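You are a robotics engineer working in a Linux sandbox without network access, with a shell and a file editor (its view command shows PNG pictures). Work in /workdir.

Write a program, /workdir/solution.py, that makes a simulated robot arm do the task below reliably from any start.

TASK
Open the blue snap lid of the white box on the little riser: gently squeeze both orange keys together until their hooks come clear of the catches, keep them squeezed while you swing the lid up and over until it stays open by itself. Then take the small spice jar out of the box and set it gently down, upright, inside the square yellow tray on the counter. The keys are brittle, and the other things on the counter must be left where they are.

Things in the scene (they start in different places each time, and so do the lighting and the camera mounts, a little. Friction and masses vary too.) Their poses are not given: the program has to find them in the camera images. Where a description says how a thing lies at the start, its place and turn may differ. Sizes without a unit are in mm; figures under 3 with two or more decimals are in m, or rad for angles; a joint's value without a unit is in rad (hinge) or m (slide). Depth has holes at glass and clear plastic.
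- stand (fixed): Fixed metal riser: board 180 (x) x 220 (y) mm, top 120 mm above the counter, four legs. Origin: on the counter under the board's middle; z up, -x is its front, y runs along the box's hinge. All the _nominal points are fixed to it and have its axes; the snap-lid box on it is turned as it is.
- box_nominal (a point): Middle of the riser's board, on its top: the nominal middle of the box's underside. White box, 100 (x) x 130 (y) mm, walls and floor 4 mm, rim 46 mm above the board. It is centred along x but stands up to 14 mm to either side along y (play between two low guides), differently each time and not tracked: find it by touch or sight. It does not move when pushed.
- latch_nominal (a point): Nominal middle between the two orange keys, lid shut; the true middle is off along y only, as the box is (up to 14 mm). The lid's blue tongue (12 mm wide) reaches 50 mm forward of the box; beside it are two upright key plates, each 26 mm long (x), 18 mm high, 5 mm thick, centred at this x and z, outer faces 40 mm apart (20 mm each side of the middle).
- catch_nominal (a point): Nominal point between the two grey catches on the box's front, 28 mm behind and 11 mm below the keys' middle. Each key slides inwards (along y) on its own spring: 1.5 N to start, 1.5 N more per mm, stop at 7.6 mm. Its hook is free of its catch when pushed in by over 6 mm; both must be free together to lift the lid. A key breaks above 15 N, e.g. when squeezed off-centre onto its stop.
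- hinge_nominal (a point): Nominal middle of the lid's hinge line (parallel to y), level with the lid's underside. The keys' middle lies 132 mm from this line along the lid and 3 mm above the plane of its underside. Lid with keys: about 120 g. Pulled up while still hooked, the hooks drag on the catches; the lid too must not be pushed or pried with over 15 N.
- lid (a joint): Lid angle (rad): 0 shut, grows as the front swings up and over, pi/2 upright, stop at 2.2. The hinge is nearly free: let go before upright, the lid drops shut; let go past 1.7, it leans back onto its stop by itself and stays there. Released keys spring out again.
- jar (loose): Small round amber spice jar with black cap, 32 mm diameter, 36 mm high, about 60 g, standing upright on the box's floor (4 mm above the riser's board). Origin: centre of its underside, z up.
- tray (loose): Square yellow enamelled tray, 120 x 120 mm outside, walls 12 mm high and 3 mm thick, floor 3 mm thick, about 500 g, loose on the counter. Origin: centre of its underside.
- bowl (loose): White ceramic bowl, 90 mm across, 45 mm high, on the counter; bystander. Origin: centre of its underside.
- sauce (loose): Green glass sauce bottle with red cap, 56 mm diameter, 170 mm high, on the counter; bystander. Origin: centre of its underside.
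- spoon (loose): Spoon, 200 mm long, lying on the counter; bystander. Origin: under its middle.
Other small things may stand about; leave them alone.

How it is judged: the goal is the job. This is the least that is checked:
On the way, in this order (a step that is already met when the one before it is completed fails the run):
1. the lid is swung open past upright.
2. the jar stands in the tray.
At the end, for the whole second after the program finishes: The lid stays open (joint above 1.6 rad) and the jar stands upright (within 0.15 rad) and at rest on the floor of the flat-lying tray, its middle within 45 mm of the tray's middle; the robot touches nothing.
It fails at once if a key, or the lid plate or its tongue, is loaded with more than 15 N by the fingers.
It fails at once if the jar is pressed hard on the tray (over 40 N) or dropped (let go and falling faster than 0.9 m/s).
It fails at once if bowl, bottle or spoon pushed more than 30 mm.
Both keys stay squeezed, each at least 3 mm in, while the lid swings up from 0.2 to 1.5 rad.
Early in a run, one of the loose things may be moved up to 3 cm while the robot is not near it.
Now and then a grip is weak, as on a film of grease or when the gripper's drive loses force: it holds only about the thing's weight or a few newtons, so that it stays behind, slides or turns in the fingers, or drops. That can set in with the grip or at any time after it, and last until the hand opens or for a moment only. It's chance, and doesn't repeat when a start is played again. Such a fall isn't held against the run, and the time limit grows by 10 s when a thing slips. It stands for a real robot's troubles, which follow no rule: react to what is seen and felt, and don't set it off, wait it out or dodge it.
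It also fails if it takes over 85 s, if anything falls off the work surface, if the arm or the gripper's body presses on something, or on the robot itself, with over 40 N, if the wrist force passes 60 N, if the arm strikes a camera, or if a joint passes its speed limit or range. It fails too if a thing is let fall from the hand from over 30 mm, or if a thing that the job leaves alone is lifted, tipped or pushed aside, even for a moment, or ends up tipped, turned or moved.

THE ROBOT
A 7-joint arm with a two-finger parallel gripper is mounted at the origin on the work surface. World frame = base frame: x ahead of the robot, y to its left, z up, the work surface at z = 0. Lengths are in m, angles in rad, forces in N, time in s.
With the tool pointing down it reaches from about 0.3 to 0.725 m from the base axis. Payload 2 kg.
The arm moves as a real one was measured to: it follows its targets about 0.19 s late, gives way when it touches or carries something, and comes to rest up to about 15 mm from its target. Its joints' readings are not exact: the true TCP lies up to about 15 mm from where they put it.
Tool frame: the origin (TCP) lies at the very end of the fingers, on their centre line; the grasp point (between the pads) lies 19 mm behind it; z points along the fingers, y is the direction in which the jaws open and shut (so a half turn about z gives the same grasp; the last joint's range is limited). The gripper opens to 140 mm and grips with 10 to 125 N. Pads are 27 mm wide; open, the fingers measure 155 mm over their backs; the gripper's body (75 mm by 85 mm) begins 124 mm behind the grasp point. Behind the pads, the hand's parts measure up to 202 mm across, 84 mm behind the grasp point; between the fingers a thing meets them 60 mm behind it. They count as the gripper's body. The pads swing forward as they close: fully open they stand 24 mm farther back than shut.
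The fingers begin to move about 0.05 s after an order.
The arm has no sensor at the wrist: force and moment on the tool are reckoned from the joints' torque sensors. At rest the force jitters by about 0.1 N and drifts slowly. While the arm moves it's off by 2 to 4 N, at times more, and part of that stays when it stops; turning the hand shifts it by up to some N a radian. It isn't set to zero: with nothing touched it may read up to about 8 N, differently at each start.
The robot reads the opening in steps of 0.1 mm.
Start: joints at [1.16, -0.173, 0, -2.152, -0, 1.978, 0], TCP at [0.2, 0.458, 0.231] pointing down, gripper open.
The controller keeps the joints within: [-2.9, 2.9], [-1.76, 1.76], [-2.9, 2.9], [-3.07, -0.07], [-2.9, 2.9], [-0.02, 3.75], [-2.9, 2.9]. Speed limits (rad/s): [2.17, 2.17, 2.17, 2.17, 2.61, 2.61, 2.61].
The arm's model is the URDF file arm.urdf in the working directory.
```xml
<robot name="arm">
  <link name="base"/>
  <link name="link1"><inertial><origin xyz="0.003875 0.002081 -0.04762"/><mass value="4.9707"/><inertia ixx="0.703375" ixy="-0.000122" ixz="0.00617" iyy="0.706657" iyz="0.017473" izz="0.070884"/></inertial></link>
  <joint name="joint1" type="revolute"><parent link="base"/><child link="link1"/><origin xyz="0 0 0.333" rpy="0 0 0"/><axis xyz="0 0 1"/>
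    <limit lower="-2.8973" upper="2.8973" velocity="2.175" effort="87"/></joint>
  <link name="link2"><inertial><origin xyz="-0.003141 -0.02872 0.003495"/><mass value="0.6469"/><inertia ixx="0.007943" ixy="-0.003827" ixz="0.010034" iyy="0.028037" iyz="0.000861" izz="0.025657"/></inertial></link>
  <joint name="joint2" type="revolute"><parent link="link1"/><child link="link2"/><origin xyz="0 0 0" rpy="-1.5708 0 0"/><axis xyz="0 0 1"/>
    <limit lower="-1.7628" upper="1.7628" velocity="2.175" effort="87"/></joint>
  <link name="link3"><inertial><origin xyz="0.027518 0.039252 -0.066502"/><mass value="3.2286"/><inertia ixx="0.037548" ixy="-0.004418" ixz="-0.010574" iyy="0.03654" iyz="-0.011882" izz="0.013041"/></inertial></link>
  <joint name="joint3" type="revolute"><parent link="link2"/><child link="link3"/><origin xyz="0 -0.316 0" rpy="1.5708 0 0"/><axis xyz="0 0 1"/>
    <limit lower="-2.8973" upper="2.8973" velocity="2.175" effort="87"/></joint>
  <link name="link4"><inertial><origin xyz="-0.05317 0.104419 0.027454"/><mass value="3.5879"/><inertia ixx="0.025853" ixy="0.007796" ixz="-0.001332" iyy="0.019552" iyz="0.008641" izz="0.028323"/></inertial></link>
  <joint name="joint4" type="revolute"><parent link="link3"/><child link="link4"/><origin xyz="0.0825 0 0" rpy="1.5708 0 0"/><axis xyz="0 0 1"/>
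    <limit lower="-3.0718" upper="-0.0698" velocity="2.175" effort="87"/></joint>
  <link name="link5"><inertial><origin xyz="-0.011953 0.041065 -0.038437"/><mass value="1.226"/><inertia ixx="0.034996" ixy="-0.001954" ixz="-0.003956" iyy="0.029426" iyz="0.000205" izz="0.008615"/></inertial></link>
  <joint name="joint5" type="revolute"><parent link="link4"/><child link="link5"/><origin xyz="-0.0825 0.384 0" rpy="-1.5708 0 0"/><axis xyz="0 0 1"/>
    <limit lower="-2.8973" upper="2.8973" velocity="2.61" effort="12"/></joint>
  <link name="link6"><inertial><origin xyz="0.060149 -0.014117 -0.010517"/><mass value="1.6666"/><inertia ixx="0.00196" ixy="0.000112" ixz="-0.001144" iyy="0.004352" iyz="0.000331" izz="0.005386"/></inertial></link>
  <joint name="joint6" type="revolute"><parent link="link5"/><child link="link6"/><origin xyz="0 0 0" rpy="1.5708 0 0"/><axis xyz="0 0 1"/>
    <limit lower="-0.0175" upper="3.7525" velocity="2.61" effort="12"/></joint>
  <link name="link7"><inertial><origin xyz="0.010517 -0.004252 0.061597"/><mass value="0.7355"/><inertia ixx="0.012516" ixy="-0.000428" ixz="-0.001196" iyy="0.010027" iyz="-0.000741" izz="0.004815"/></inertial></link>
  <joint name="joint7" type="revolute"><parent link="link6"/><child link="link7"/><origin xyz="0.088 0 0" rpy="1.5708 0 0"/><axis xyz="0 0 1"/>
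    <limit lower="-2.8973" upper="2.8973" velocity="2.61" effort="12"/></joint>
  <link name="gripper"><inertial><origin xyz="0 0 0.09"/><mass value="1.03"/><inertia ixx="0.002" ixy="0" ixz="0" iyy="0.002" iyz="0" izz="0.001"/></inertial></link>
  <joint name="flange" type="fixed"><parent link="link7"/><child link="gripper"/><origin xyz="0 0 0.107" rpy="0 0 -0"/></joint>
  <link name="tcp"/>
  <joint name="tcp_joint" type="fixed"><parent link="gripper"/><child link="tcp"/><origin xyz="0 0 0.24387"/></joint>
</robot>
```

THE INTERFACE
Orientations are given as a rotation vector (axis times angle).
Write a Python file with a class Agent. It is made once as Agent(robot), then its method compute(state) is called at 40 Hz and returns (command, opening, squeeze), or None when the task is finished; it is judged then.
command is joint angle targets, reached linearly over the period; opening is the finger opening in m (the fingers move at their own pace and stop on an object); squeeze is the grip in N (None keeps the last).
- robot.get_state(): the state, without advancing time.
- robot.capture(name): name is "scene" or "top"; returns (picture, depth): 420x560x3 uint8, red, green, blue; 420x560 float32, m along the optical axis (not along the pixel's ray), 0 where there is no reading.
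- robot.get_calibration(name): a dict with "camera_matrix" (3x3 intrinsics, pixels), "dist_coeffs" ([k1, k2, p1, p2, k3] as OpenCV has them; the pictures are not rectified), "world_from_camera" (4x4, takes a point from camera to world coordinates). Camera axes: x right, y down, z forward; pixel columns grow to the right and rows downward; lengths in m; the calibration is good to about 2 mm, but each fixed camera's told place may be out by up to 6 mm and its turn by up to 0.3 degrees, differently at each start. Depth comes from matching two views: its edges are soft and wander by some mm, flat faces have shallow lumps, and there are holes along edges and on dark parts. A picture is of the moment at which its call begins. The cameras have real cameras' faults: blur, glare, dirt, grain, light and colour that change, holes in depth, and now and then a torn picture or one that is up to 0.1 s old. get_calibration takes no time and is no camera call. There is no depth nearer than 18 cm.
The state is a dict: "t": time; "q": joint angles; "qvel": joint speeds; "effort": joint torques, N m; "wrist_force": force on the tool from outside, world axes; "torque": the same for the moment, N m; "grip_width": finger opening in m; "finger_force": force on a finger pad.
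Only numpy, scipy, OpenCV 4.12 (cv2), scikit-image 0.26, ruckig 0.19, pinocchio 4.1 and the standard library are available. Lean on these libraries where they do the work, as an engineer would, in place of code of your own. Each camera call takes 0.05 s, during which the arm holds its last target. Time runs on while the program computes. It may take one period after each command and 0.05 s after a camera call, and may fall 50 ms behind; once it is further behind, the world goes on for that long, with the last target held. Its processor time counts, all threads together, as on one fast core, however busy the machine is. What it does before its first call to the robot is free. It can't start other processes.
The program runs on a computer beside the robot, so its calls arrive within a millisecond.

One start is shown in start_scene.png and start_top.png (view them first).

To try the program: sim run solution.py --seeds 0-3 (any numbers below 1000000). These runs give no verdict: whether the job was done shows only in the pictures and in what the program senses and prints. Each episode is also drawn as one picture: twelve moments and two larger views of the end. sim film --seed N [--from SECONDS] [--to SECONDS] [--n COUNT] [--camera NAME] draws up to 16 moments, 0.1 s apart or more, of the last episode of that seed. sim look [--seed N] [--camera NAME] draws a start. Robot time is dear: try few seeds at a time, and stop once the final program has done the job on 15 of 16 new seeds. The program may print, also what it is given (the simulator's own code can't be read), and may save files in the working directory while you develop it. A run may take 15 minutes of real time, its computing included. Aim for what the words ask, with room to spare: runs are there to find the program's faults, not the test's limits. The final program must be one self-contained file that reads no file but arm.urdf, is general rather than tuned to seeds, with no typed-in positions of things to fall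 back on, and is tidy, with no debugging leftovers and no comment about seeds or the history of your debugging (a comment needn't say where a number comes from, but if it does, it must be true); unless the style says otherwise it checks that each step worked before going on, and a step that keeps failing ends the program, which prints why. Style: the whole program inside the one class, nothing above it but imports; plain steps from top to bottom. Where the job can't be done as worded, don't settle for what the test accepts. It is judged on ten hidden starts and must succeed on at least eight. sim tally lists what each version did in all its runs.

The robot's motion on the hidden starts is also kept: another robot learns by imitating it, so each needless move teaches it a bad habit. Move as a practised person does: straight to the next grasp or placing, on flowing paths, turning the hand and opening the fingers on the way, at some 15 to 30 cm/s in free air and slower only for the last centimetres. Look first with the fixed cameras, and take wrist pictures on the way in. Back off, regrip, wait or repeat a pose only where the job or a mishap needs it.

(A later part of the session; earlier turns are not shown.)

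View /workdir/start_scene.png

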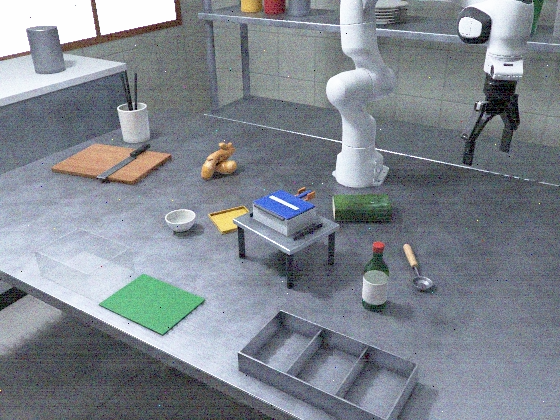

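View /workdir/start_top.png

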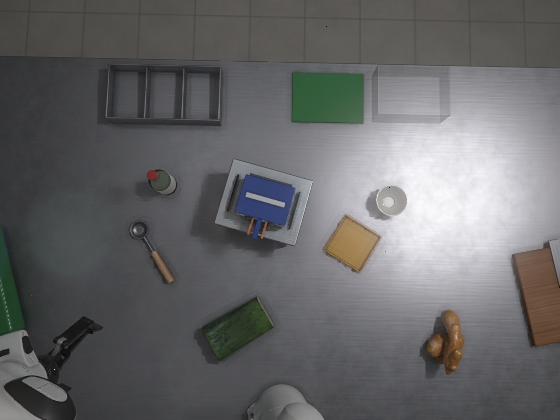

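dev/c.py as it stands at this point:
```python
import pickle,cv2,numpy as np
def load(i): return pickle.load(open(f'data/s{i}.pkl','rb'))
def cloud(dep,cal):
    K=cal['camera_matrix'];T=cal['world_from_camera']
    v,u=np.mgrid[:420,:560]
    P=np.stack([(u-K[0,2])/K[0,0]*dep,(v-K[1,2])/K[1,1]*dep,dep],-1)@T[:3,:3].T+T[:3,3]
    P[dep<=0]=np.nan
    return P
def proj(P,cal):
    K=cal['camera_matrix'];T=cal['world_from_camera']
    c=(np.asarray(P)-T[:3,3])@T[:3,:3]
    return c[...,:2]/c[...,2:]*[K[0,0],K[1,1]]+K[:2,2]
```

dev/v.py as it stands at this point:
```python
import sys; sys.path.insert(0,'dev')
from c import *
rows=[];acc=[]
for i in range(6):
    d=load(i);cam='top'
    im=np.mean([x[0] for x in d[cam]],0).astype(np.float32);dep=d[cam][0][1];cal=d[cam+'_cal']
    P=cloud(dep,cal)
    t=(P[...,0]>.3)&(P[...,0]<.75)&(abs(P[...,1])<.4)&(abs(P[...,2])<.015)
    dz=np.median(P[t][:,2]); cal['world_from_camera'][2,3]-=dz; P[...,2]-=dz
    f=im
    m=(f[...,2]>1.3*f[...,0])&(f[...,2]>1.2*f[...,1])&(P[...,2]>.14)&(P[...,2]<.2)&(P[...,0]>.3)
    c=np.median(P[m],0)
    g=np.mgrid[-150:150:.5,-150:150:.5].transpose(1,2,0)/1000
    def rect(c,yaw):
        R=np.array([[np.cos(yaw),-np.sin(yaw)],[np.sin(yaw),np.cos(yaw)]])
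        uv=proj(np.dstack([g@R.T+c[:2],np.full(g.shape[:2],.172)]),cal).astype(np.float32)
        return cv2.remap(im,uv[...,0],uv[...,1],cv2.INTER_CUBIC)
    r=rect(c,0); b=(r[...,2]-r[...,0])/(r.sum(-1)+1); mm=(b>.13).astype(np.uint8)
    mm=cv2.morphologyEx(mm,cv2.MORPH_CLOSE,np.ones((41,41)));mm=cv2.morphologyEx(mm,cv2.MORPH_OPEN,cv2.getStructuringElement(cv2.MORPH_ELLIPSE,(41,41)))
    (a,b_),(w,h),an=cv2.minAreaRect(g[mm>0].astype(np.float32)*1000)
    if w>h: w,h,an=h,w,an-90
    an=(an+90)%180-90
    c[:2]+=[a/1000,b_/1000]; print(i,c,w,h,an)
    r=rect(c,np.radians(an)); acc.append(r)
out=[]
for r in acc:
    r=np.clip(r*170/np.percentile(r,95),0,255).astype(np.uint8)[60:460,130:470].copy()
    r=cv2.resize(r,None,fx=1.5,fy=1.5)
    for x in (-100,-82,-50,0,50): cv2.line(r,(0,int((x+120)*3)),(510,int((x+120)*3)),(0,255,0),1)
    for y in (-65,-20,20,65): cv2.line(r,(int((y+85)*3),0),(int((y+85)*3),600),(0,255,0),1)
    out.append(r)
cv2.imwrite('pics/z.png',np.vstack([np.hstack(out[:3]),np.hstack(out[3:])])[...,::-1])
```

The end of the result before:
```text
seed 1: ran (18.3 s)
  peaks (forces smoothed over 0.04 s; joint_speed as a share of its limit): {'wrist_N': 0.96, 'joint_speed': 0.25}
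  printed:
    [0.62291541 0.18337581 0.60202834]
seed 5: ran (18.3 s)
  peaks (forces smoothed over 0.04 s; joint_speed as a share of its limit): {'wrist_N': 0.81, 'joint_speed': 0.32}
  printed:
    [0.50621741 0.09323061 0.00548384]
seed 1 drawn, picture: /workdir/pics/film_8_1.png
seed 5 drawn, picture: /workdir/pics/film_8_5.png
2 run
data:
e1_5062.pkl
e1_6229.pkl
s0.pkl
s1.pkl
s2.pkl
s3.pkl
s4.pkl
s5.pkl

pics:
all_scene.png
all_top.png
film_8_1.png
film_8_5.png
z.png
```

```bash
cd /workdir; cat >> dev/c.py <<'E'
import pinocchio as pin
_m=pin.buildModelFromUrdf('arm.urdf');_D=_m.createData();_F=_m.getFrameId('tcp')
def fk(q):
    pin.framesForwardKinematics(_m,_D,np.array(q));return _D.oMf[_F].homogeneous.copy()
np.set_printoptions(precision=2,suppress=True,linewidth=200)
def plot(t,series,fn,W=1600,H=220):
    cols=[(0,0,255),(0,160,0),(255,0,0),(0,160,200),(200,0,200),(150,150,0),(0,0,0)]
    out=[];t=np.array(t)
    for name,Y in series:
        Y=np.array(Y,float).reshape(len(t),-1);im=np.full((H,W,3),255,np.uint8);lo,hi=np.nanmin(Y),np.nanmax(Y)+1e-9
        X=((t-t[0])/(t[-1]-t[0])*(W-70)+60)
        for k in np.arange(np.ceil(t[0]),t[-1]):
            x=int(np.interp(k,t,X));cv2.line(im,(x,0),(x,H),(220,220,220));cv2.putText(im,'%d'%k,(x,H-2),0,.4,(0,0,0))
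        st=10**np.floor(np.log10((hi-lo)/2)); st*=2 if (hi-lo)/st>10 else 1
        for k in np.arange(np.ceil(lo/st)*st,hi,st):
            y=int(H-15-(k-lo)/(hi-lo)*(H-30));cv2.line(im,(60,y),(W,y),(220,220,220));cv2.putText(im,'%.3g'%(k if abs(k)>1e-9 else 0),(0,y+4),0,.4,(0,0,0))
        for j in range(Y.shape[1]):
            cv2.polylines(im,[np.c_[X,H-15-(Y[:,j]-lo)/(hi-lo)*(H-30)].astype(np.int32)],False,cols[j],1,cv2.LINE_AA)
        cv2.putText(im,name,(70,14),0,.5,(0,0,0));cv2.line(im,(0,H-1),(W,H-1),(0,0,0));out.append(im)
    cv2.imwrite(fn,np.vstack(out))
E
cat > dev/v.py <<'E'
import sys; sys.path.insert(0,'dev')
from c import *
rows=[]
for fn in ('6229','5062'):
    d=pickle.load(open(f'data/e1_{fn}.pkl','rb'));L=d['log'];yaw=d['lid'][2]
    Rb=np.array([[np.cos(yaw),-np.sin(yaw),0],[np.sin(yaw),np.cos(yaw),0],[0,0,1]])
    t=[l['t'] for l in L];p=np.array([fk(l['q'])[:3,3] for l in L]);c=np.array([l['pose'][:3] for l in L])
    i0=230
    plot(t,[('err mm',np.clip((p-c)@Rb*1000,-20,20)),('pos',np.clip(np.c_[(p-c[i0])@Rb,(c-c[i0])@Rb]*1000,-20,20)),('qerr mrad',np.clip([1000*(l['q']-l['cmd']) for l in L],-30,30)),('F',[l['wrist_force']@Rb for l in L]),('w',[[l['grip_width']*1e3,l['op']*1e3] for l in L])],f'pics/p{fn}.png')
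    for cam in ('top','scene'):
        row=[]
        for n,st,(im,dep) in d['pics'][2:]:
            if n!=cam: continue
            T=fk(st['q']);u,v=proj(T[:3,3]-.02*T[:3,2],d['cal'][n]).astype(int)
            r=cv2.resize(im[v-55:v+45,u-55:u+55,::-1],None,fx=4,fy=4,interpolation=cv2.INTER_CUBIC)
            for sy in (-1,1):
                for sx in (-1,1):
                    a=(proj(T[:3,3]+T[:3,:3]@[sx*.0135,sy*st['grip_width']/2,0],d['cal'][n])-[u-55,v-55]+.5)*4
                    cv2.circle(r,tuple(a.astype(int)),2,(0,255,0),-1)
            row.append(r)
        rows.append(np.hstack(row))
cv2.imwrite('pics/z.png',np.vstack(rows))
E
python3 dev/v.py
```

View /workdir/pics/z.png

View /workdir/pics/p6229.png

View /workdir/pics/p5062.png

View /workdir/pics/film_8_5.png

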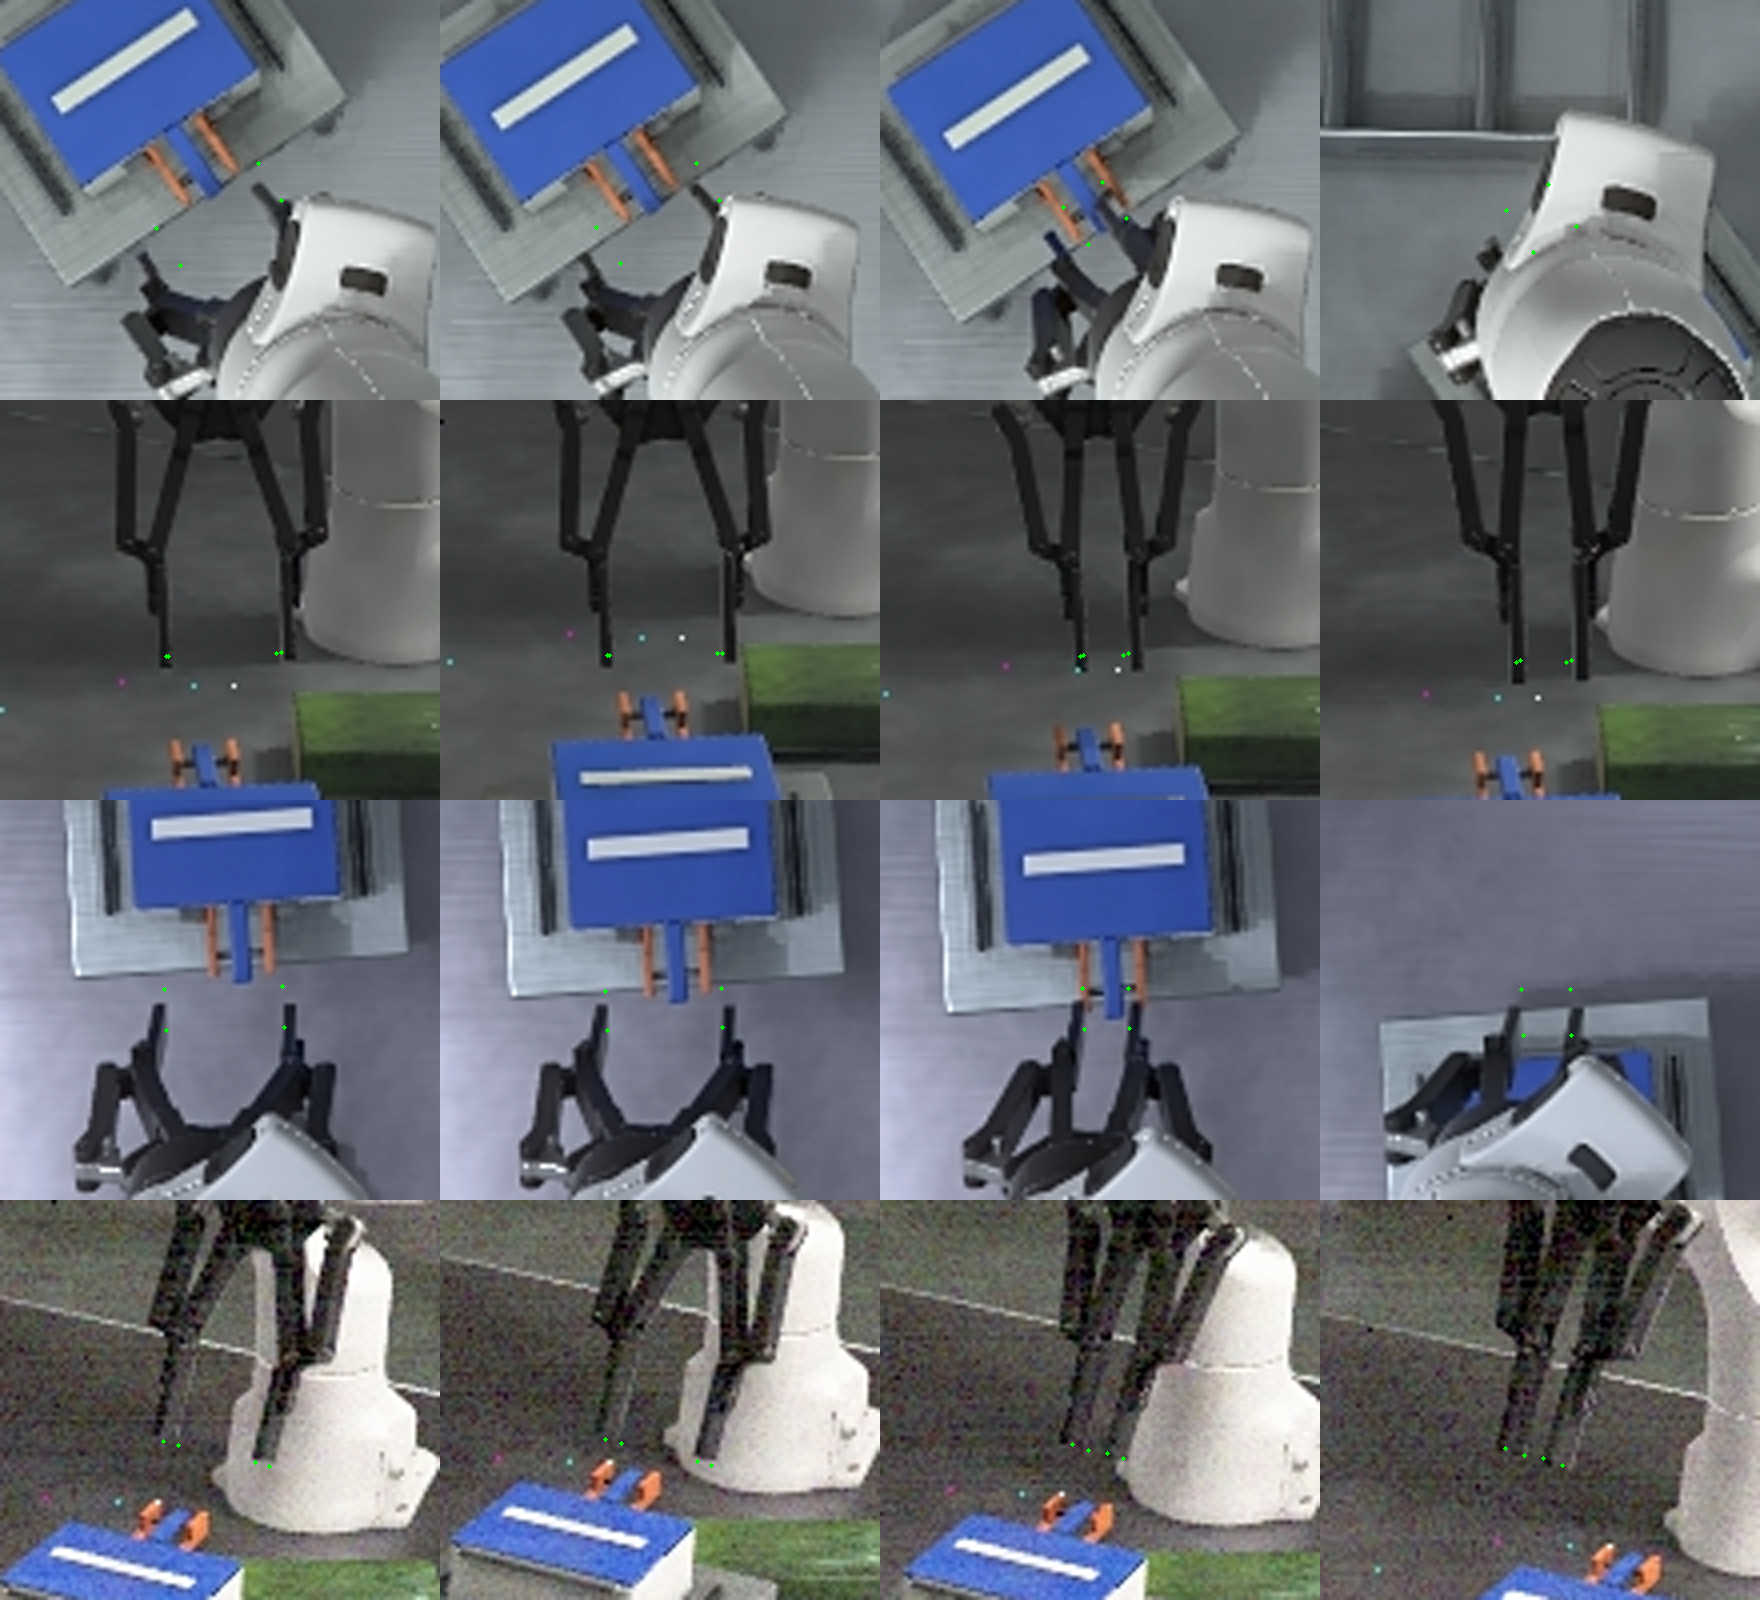

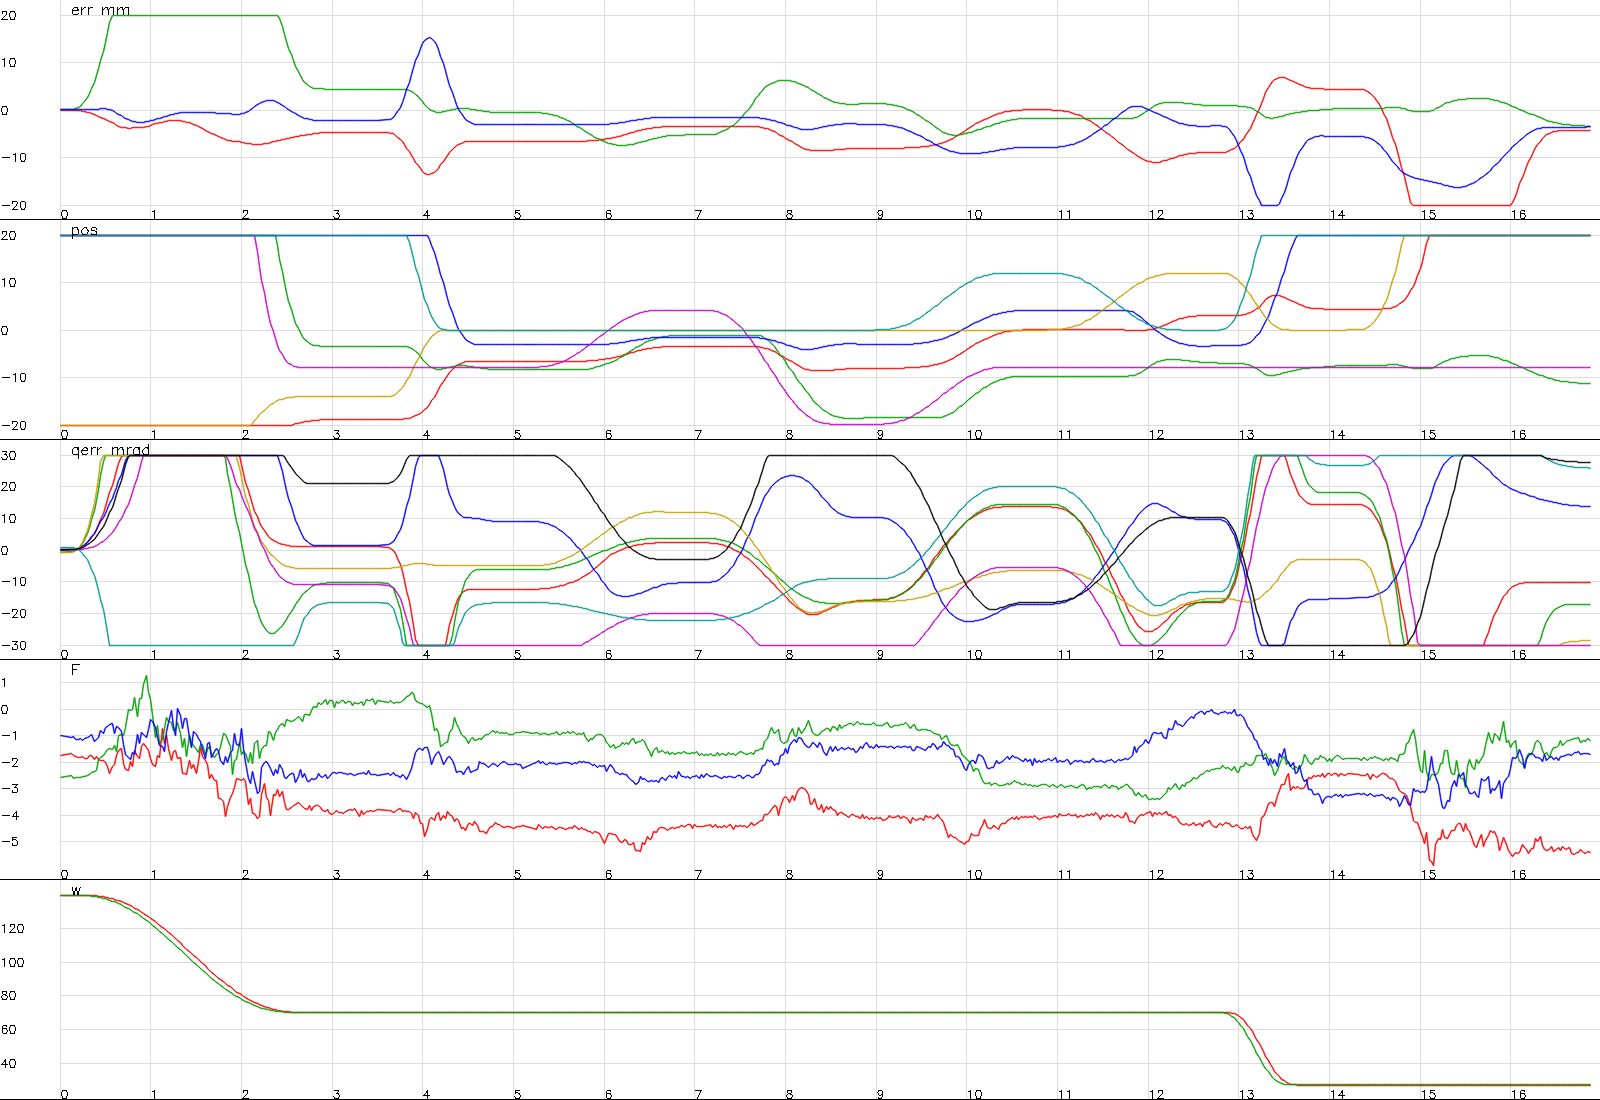

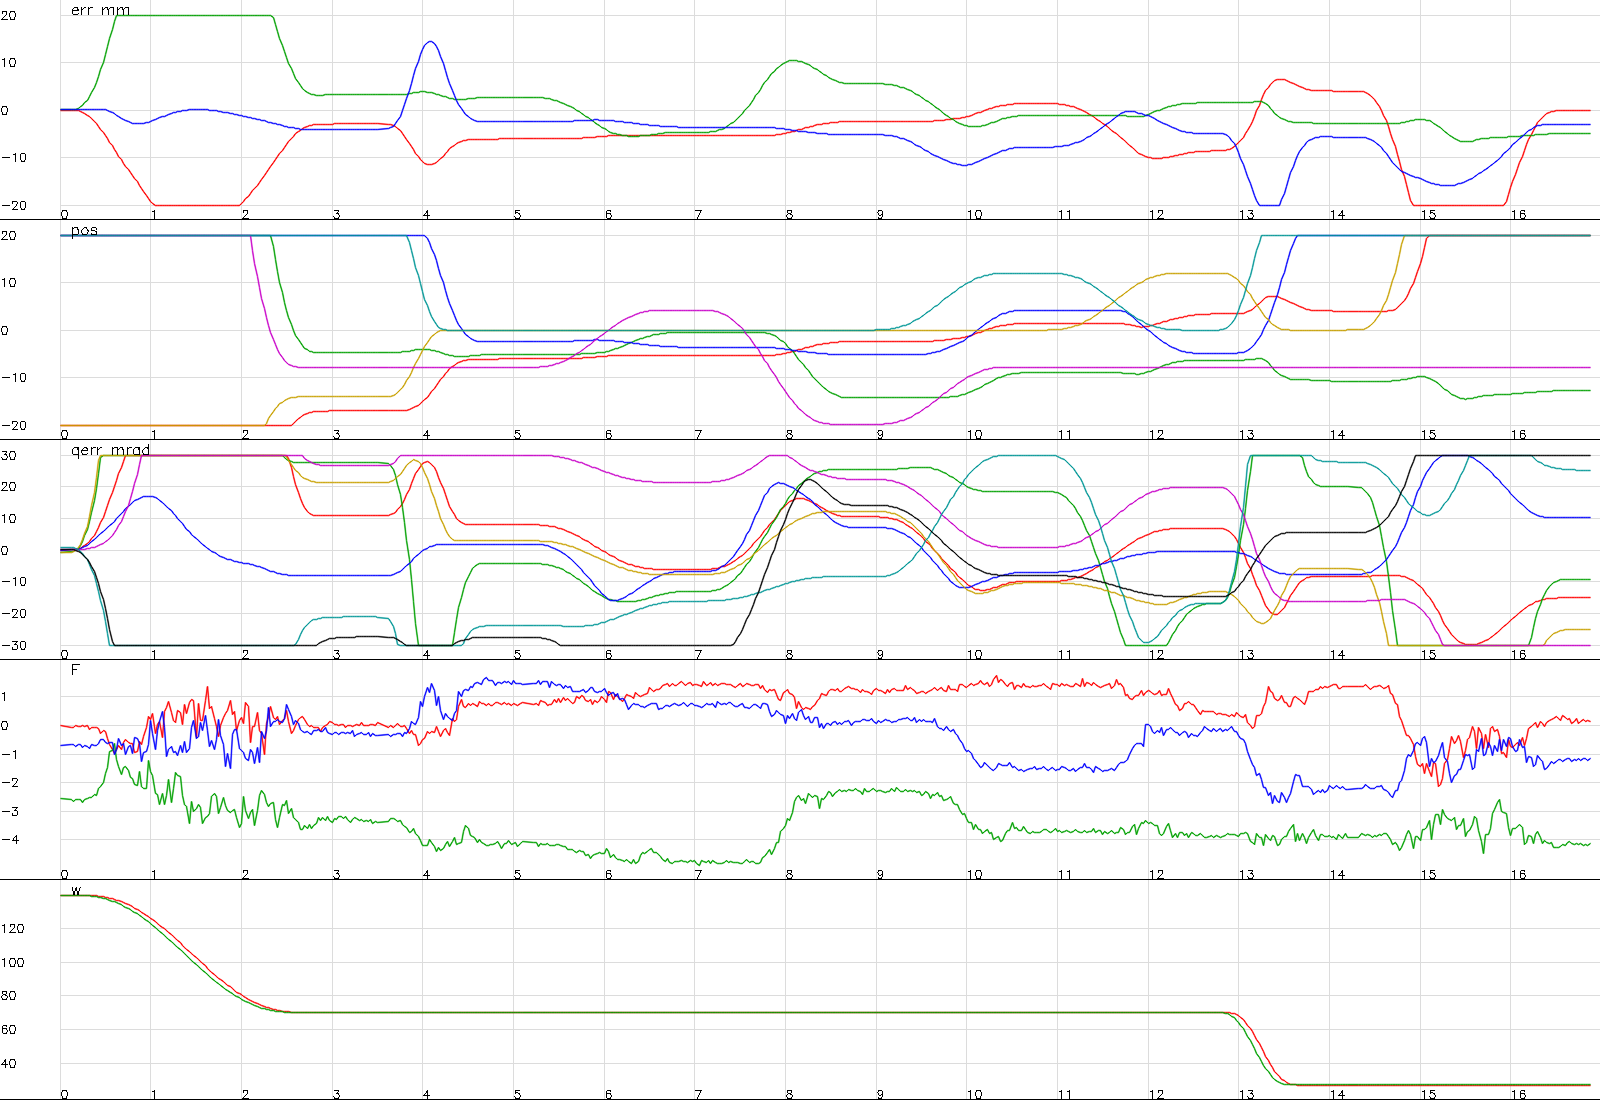

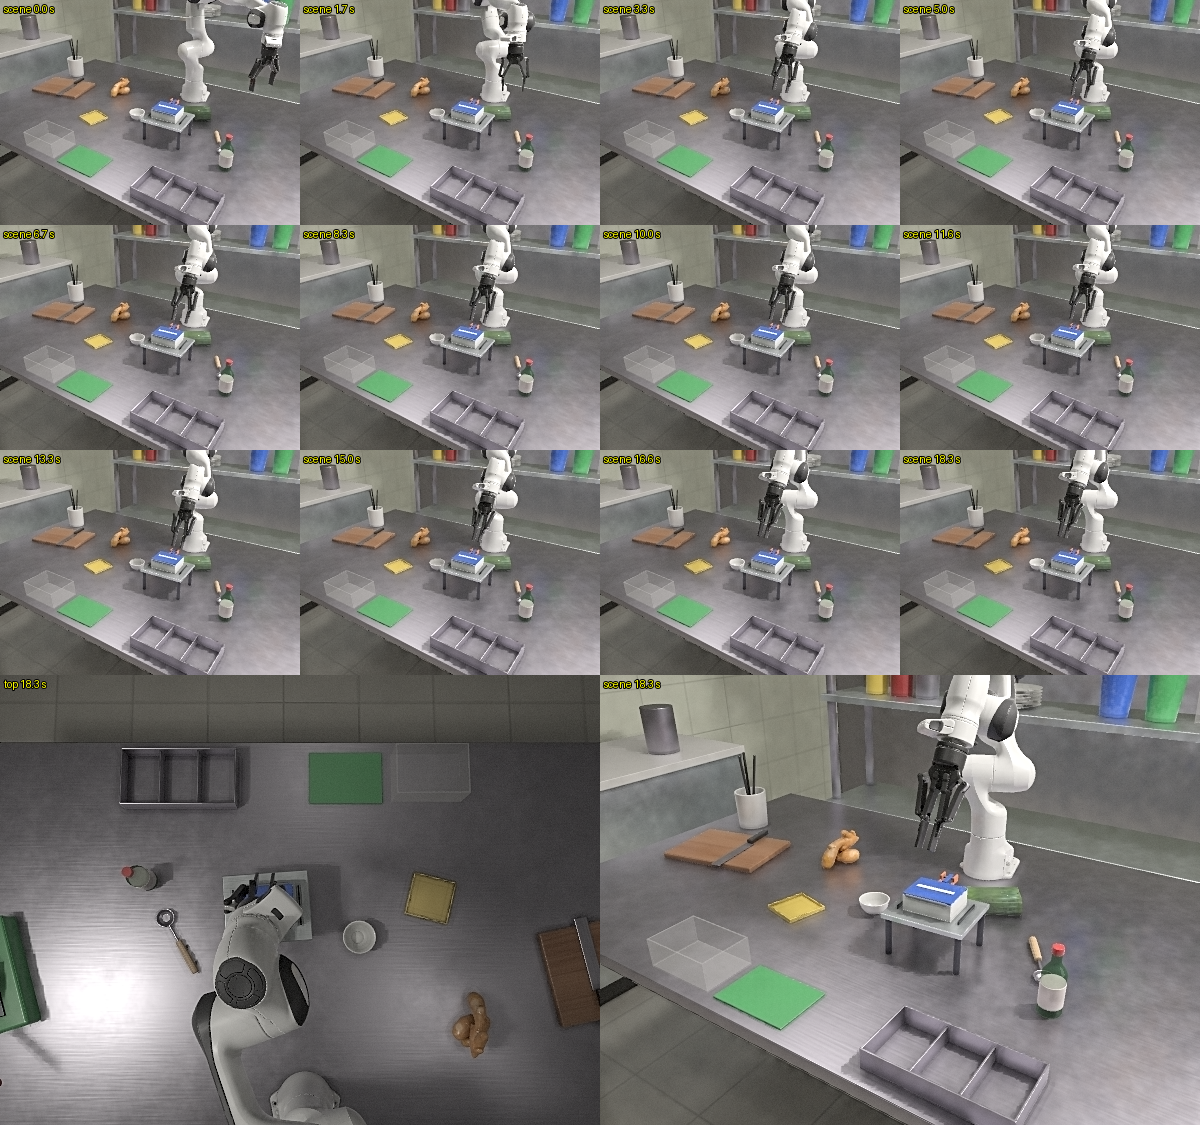

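```bash
cd /workdir; cat > dev/id.py <<'E'
import sys; sys.path.insert(0,'dev')
from c import *
from c import _m,_D,_F
from scipy.optimize import least_squares
for fn in ('6229','5062'):
    d=pickle.load(open(f'data/e1_{fn}.pkl','rb'));L=d['log']
    t=np.array([l['t'] for l in L]);q=np.array([l['q'] for l in L]);v=np.array([l['qvel'] for l in L]);u=np.array([l['cmd'] for l in L]);tau=np.array([l['effort'] for l in L])
    g=np.array([pin.computeGeneralizedGravity(_m,_D,x).copy() for x in q])
    print(np.unique(np.round(np.diff(t),3)))
    plot(t,[('j%d err*40(r) tau-g(g) v*5(b)'%j,np.clip(np.c_[(u-q)[:,j]*40,(tau-g)[:,j]-(tau-g)[0,j],v[:,j]*5],-3,3)) for j in range(7)],f'pics/p{fn}.png',H=170)
    for j in range(7):
        mv=abs(v[:,j])>.01
        A=np.c_[v[:,j],np.sign(v[:,j]),np.ones(len(t)),np.gradient(v[:,j],t)][mv];x=np.linalg.lstsq(A,(u-q)[mv,j],rcond=None)[0]
        print(j,x*1000,np.std(A@x-(u-q)[mv,j])*1000)
d=pickle.load(open(f'data/e1_6229.pkl','rb'));out=[]
for k in (3,7):
    n,st,(im,dep)=d['pics'][k];T=fk(st['q'])
    g=np.mgrid[-190:20:.25,-90:90:.25]/1000
    P=T[:3,3]+g[0][...,None]*T[:3,2]+g[1][...,None]*T[:3,1]
    uv=proj(P,d['cal'][n]).astype(np.float32)
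    r=np.clip(cv2.remap(im,uv[...,0],uv[...,1],cv2.INTER_CUBIC)*3.,0,255).astype(np.uint8)
    for a in range(0,840,80): cv2.line(r,(0,a+40),(720,a+40),(0,255,0));cv2.line(r,(a+40,0),(a+40,840),(0,255,0))
    out.append(r)
cv2.imwrite('pics/z.png',np.hstack(out))
E
python3 dev/id.py
```

View /workdir/pics/z.png

View /workdir/pics/p5062.png

```text
[0.03 0.12]
0 [178.88  13.03   2.56  19.89] 3.6395204256992453
1 [286.74  18.09  -5.57  32.79] 7.864709387828491
2 [163.18  11.89   1.36  14.15] 4.450858745864922
3 [283.01  17.78  -2.37  29.96] 8.290395687956314
4 [214.75  25.01   7.27  12.14] 2.1589770307313634
5 [218.37  22.51  -3.87  21.21] 3.4627923155072087
6 [81.24 26.73 -6.51 12.02] 5.504201315154019
[0.03 0.12]
0 [198.2   10.97   2.16  16.15] 2.80874361883914
1 [281.31  18.53  -6.54  34.78] 7.708798795335492
2 [135.66   7.08   1.05  20.36] 6.626844020481076
3 [287.42  13.58  -1.37  32.52] 9.713639180848952
4 [197.95  29.3    3.67  12.52] 1.9939051245652673
5 [232.14  22.76  -2.36  19.7 ] 4.5701567438397985
6 [227.86  25.76   3.6   11.64] 4.468531857355303
```

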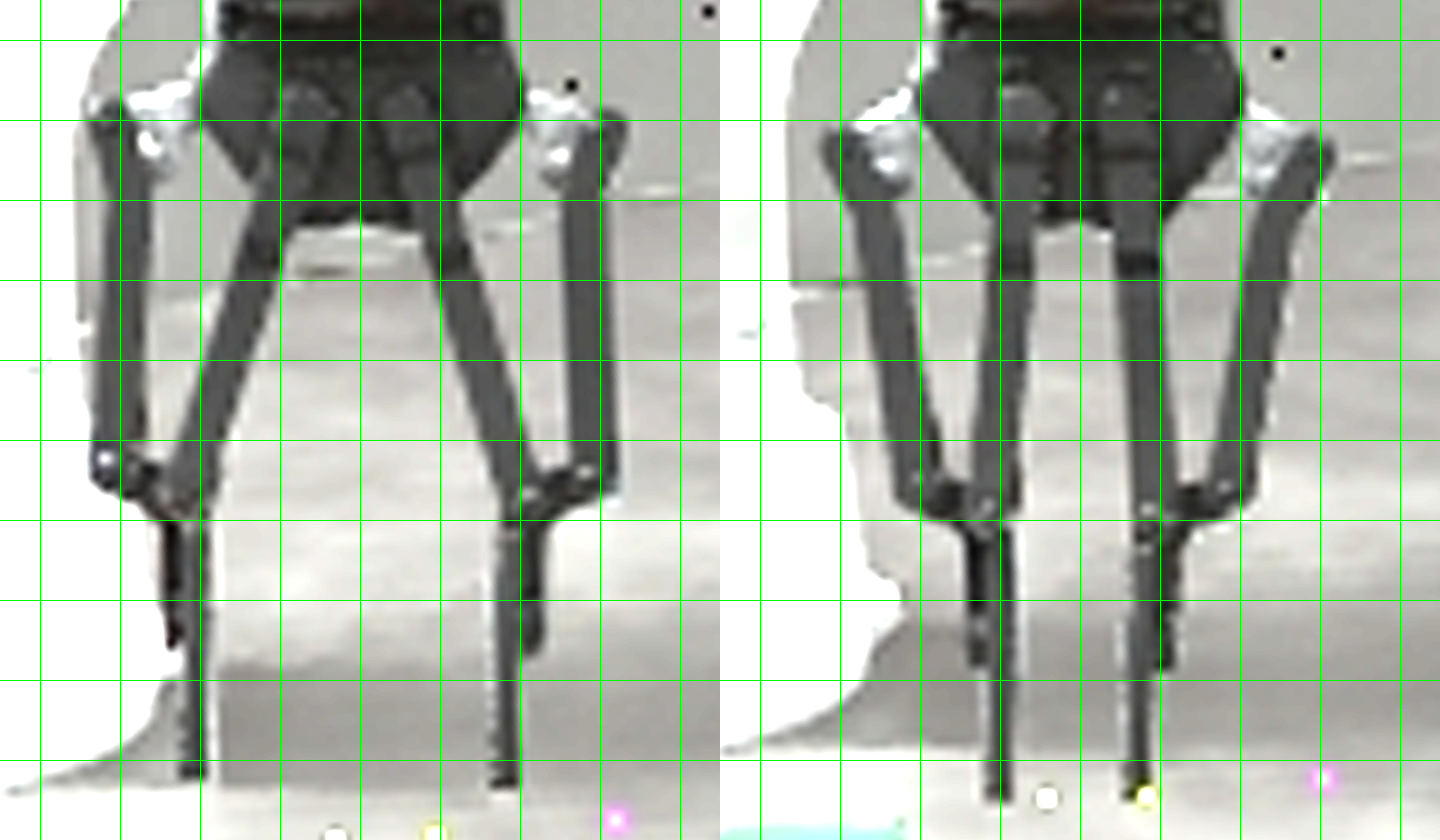

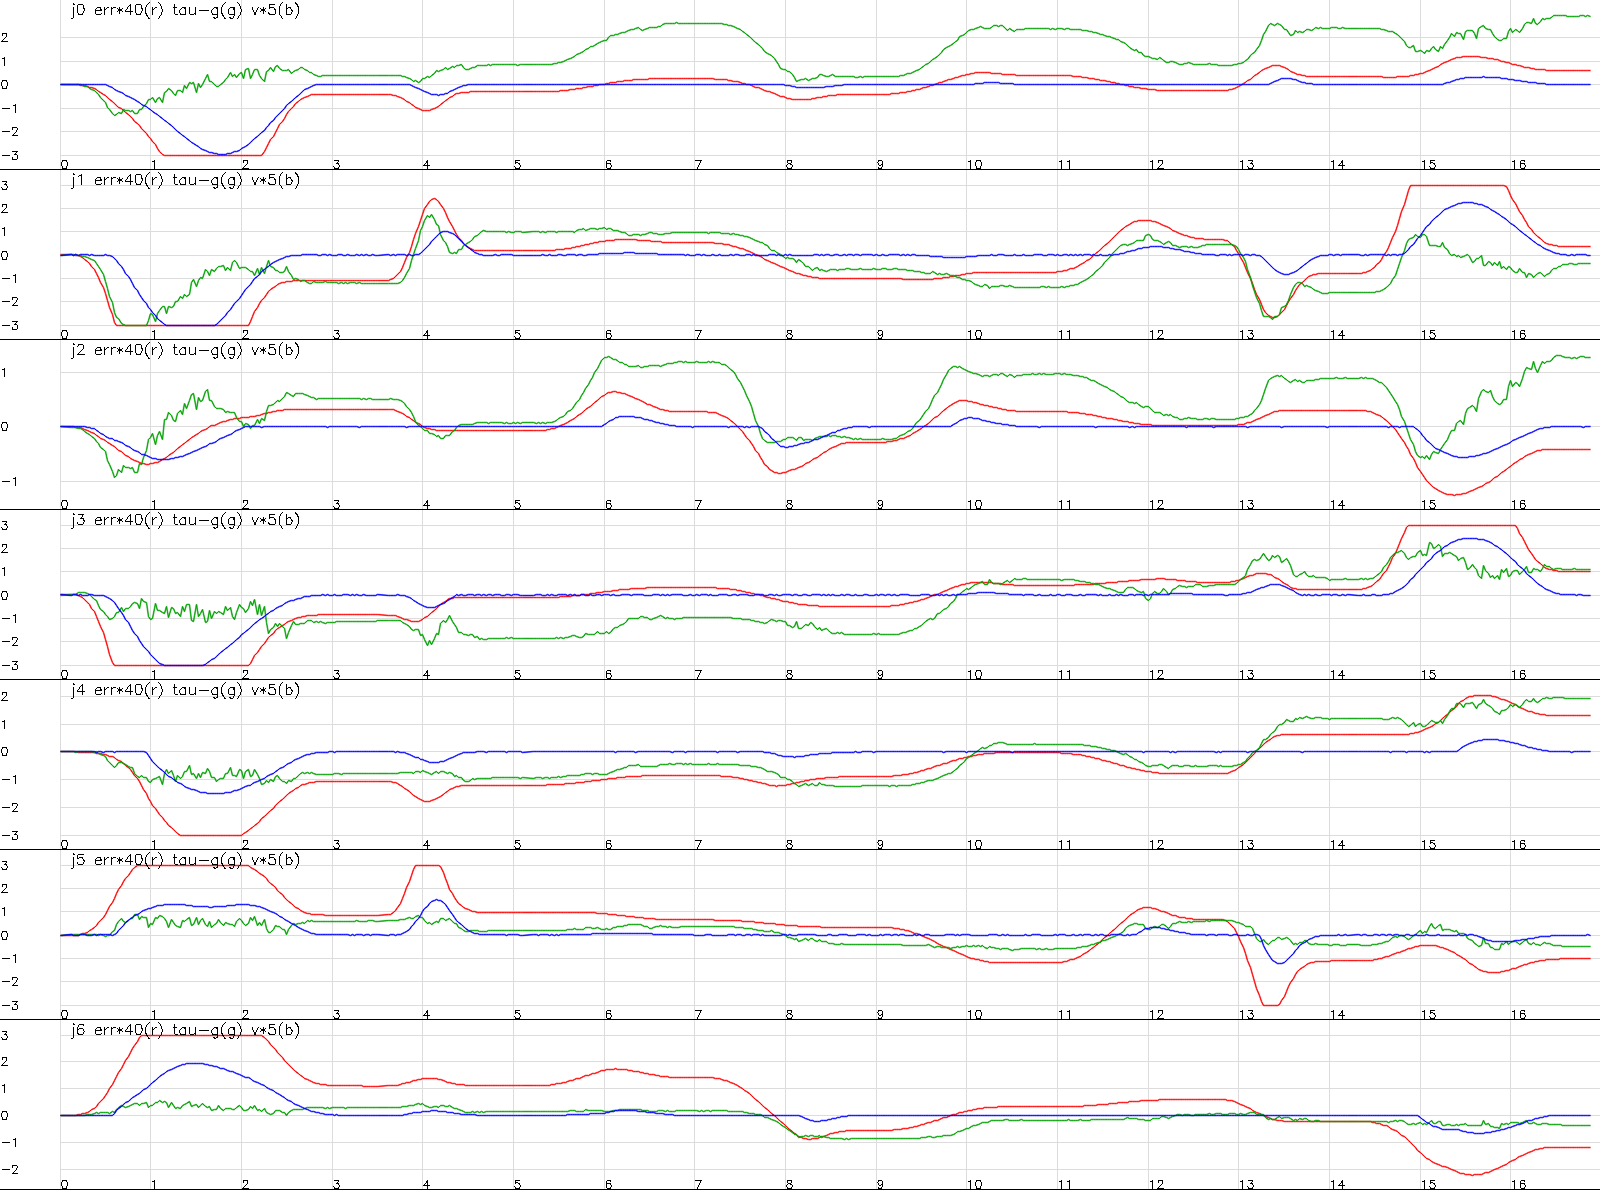

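```bash
cd /workdir; cat > dev/id.py <<'E'
import sys; sys.path.insert(0,'dev')
from c import *
from c import _m,_D,_F
for fn in ('6229','5062'):
  d=pickle.load(open(f'data/e1_{fn}.pkl','rb'));L=d['log']
  t=np.array([l['t'] for l in L]);q=np.array([l['q'] for l in L]);v=np.array([l['qvel'] for l in L]);u0=np.array([l['cmd'] for l in L]);tau=np.array([l['effort'] for l in L])
  g=np.array([pin.computeGeneralizedGravity(_m,_D,x).copy() for x in q])
  F=np.array([np.r_[l['wrist_force'],l['torque']] for l in L])
  Js=np.array([pin.computeFrameJacobian(_m,_D,x,_F,pin.LOCAL_WORLD_ALIGNED).copy() for x in q])
  Jf=np.array([pin.computeFrameJacobian(_m,_D,x,_m.getFrameId('gripper'),pin.LOCAL_WORLD_ALIGNED).copy() for x in q])
  for nm,JJ in (('tcp',Js),('fl',Jf)):
   for dl in (.025,.04,.06):
    u=np.array([np.interp(t-dl,t,u0[:,j]) for j in range(7)]).T
    A=[];b=[]
    for i in range(len(t)):
        J=JJ[i];e=u[i]-q[i]
        A.append(np.c_[np.diag(e),J[:3].T@J[:3]@e,J[3:].T@J[3:]@e,-np.diag(v[i]),-J[:3].T@J[:3]@v[i],-J[3:].T@J[3:]@v[i],np.eye(7)]);b.append(tau[i]-g[i]+Js[i].T@F[i])
    A=np.vstack(A);b=np.concatenate(b);x=np.linalg.lstsq(A,b,rcond=None)[0]
    print(nm,dl,x[:18],np.std(A@x-b))
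  r=tau-g+np.einsum('nij,ni->nj',Js,F)
  for j in range(7):
        mv=abs(v[:,j])>.01;acc=np.gradient(v,t,axis=0)
        rr=r[:,j]-np.array([pin.rnea(_m,_D,q[i],v[i],acc[i])[j] for i in range(len(t))])+g[:,j]
        A=np.c_[v[:,j],np.sign(v[:,j]),np.ones(len(t)),acc[:,j]][mv];x=np.linalg.lstsq(A,rr[mv],rcond=None)[0];print(j,x,np.std(A@x-rr[mv]))
E
python3 dev/id.py
```

```text
tcp 0.025 [44.64 50.3  49.39 23.43 34.47 23.26 13.77 33.39  0.68  7.46 10.5   8.82  6.77  7.25  2.42  1.33  4.74  0.6 ] 0.331932087283803
tcp 0.04 [46.27 53.46 50.72 26.07 34.83 23.29 13.77 38.51  1.02  7.28 10.87  8.41  7.24  6.9   2.09  1.14  4.87  0.62] 0.32291794386360717
tcp 0.06 [47.98 57.34 52.13 29.75 35.15 23.14 13.73 44.85  1.5   6.87 11.12  7.74  7.81  6.37  1.6   0.89  4.74  0.64] 0.3142736921561278
fl 0.025 [ 38.24  39.41  43.16  15.86  34.41  24.36  12.47 172.58   5.1    6.14   8.38   7.5    4.92   7.1    2.79   1.25  30.1    1.16] 0.30122099118868256
fl 0.04 [ 39.58  40.67  44.56  16.81  34.7   24.38  12.06 203.68   6.74   6.06   8.61   7.21   5.09   6.69   2.5    1.04  32.37   1.25] 0.28489216942410134
fl 0.06 [ 40.89  41.84  46.19  17.68  34.91  24.23  11.39 250.25   9.2    5.79   8.77   6.71   5.17   6.07   2.07   0.76  34.77   1.31] 0.26517742446515097
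0 [-1.03  0.67 -0.02 -0.38] 0.25785761211685226
1 [1.63 1.17 1.09 0.38] 0.35721834941873426
2 [-1.14  0.63  0.05 -0.54] 0.26653683872668305
3 [-0.93  0.61 -1.07 -0.34] 0.22051559493553
4 [-0.87  1.02 -0.34 -0.08] 0.20465754235197545
5 [ 1.26  0.66 -1.76  0.62] 0.3629558016165305
6 [ 0.08  0.4  -0.    0.05] 0.007422856851817389
tcp 0.025 [50.86 40.81 63.58 21.54 38.29 28.3  15.   38.12 -0.18  8.65  9.64  5.68  4.8   5.67  5.2   2.8   9.63  0.11] 0.25697616155292324
tcp 0.04 [52.1  42.82 65.95 24.31 38.36 28.8  14.91 41.92  0.41  8.29  9.69  5.58  5.33  5.23  4.94  2.6   9.16  0.2 ] 0.24756803489895512
tcp 0.06 [53.19 45.08 68.79 28.38 38.38 29.25 14.73 46.79  1.24  7.65  9.55  5.24  6.02  4.63  4.5   2.32  8.31  0.31] 0.23879961957031534
fl 0.025 [ 41.5   31.66  51.26  13.23  37.93  29.63  12.47 201.99   5.89   6.65   7.85   4.42   3.3    6.32   5.05   1.73  38.6    1.59] 0.22789814379771492
fl 0.04 [ 41.37  32.55  52.35  14.58  37.68  29.95  11.99 232.14   7.79   6.19   7.94   4.41   3.64   5.72   4.73   1.54  39.97   1.81] 0.21016735699129632
fl 0.06 [ 40.6   33.48  53.64  16.62  37.25  30.07  11.24 273.    10.52   5.49   7.95   4.28   4.14   4.91   4.16   1.26  40.2    2.07] 0.1889825511011026
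0 [-0.28  0.63 -0.26 -0.55] 0.25612413424078817
1 [0.77 0.85 0.51 0.43] 0.22228572241964886
2 [-3.09  0.73  0.18 -0.54] 0.3452189700841179
3 [-0.67  0.84 -0.72 -0.36] 0.16073632640449262
4 [0.63 1.17 0.01 0.14] 0.07517517975206471
5 [ 0.52  0.75 -1.23  0.23] 0.24335059672802942
6 [-0.14  0.41  0.01 -0.  ] 0.00935180992250392
```

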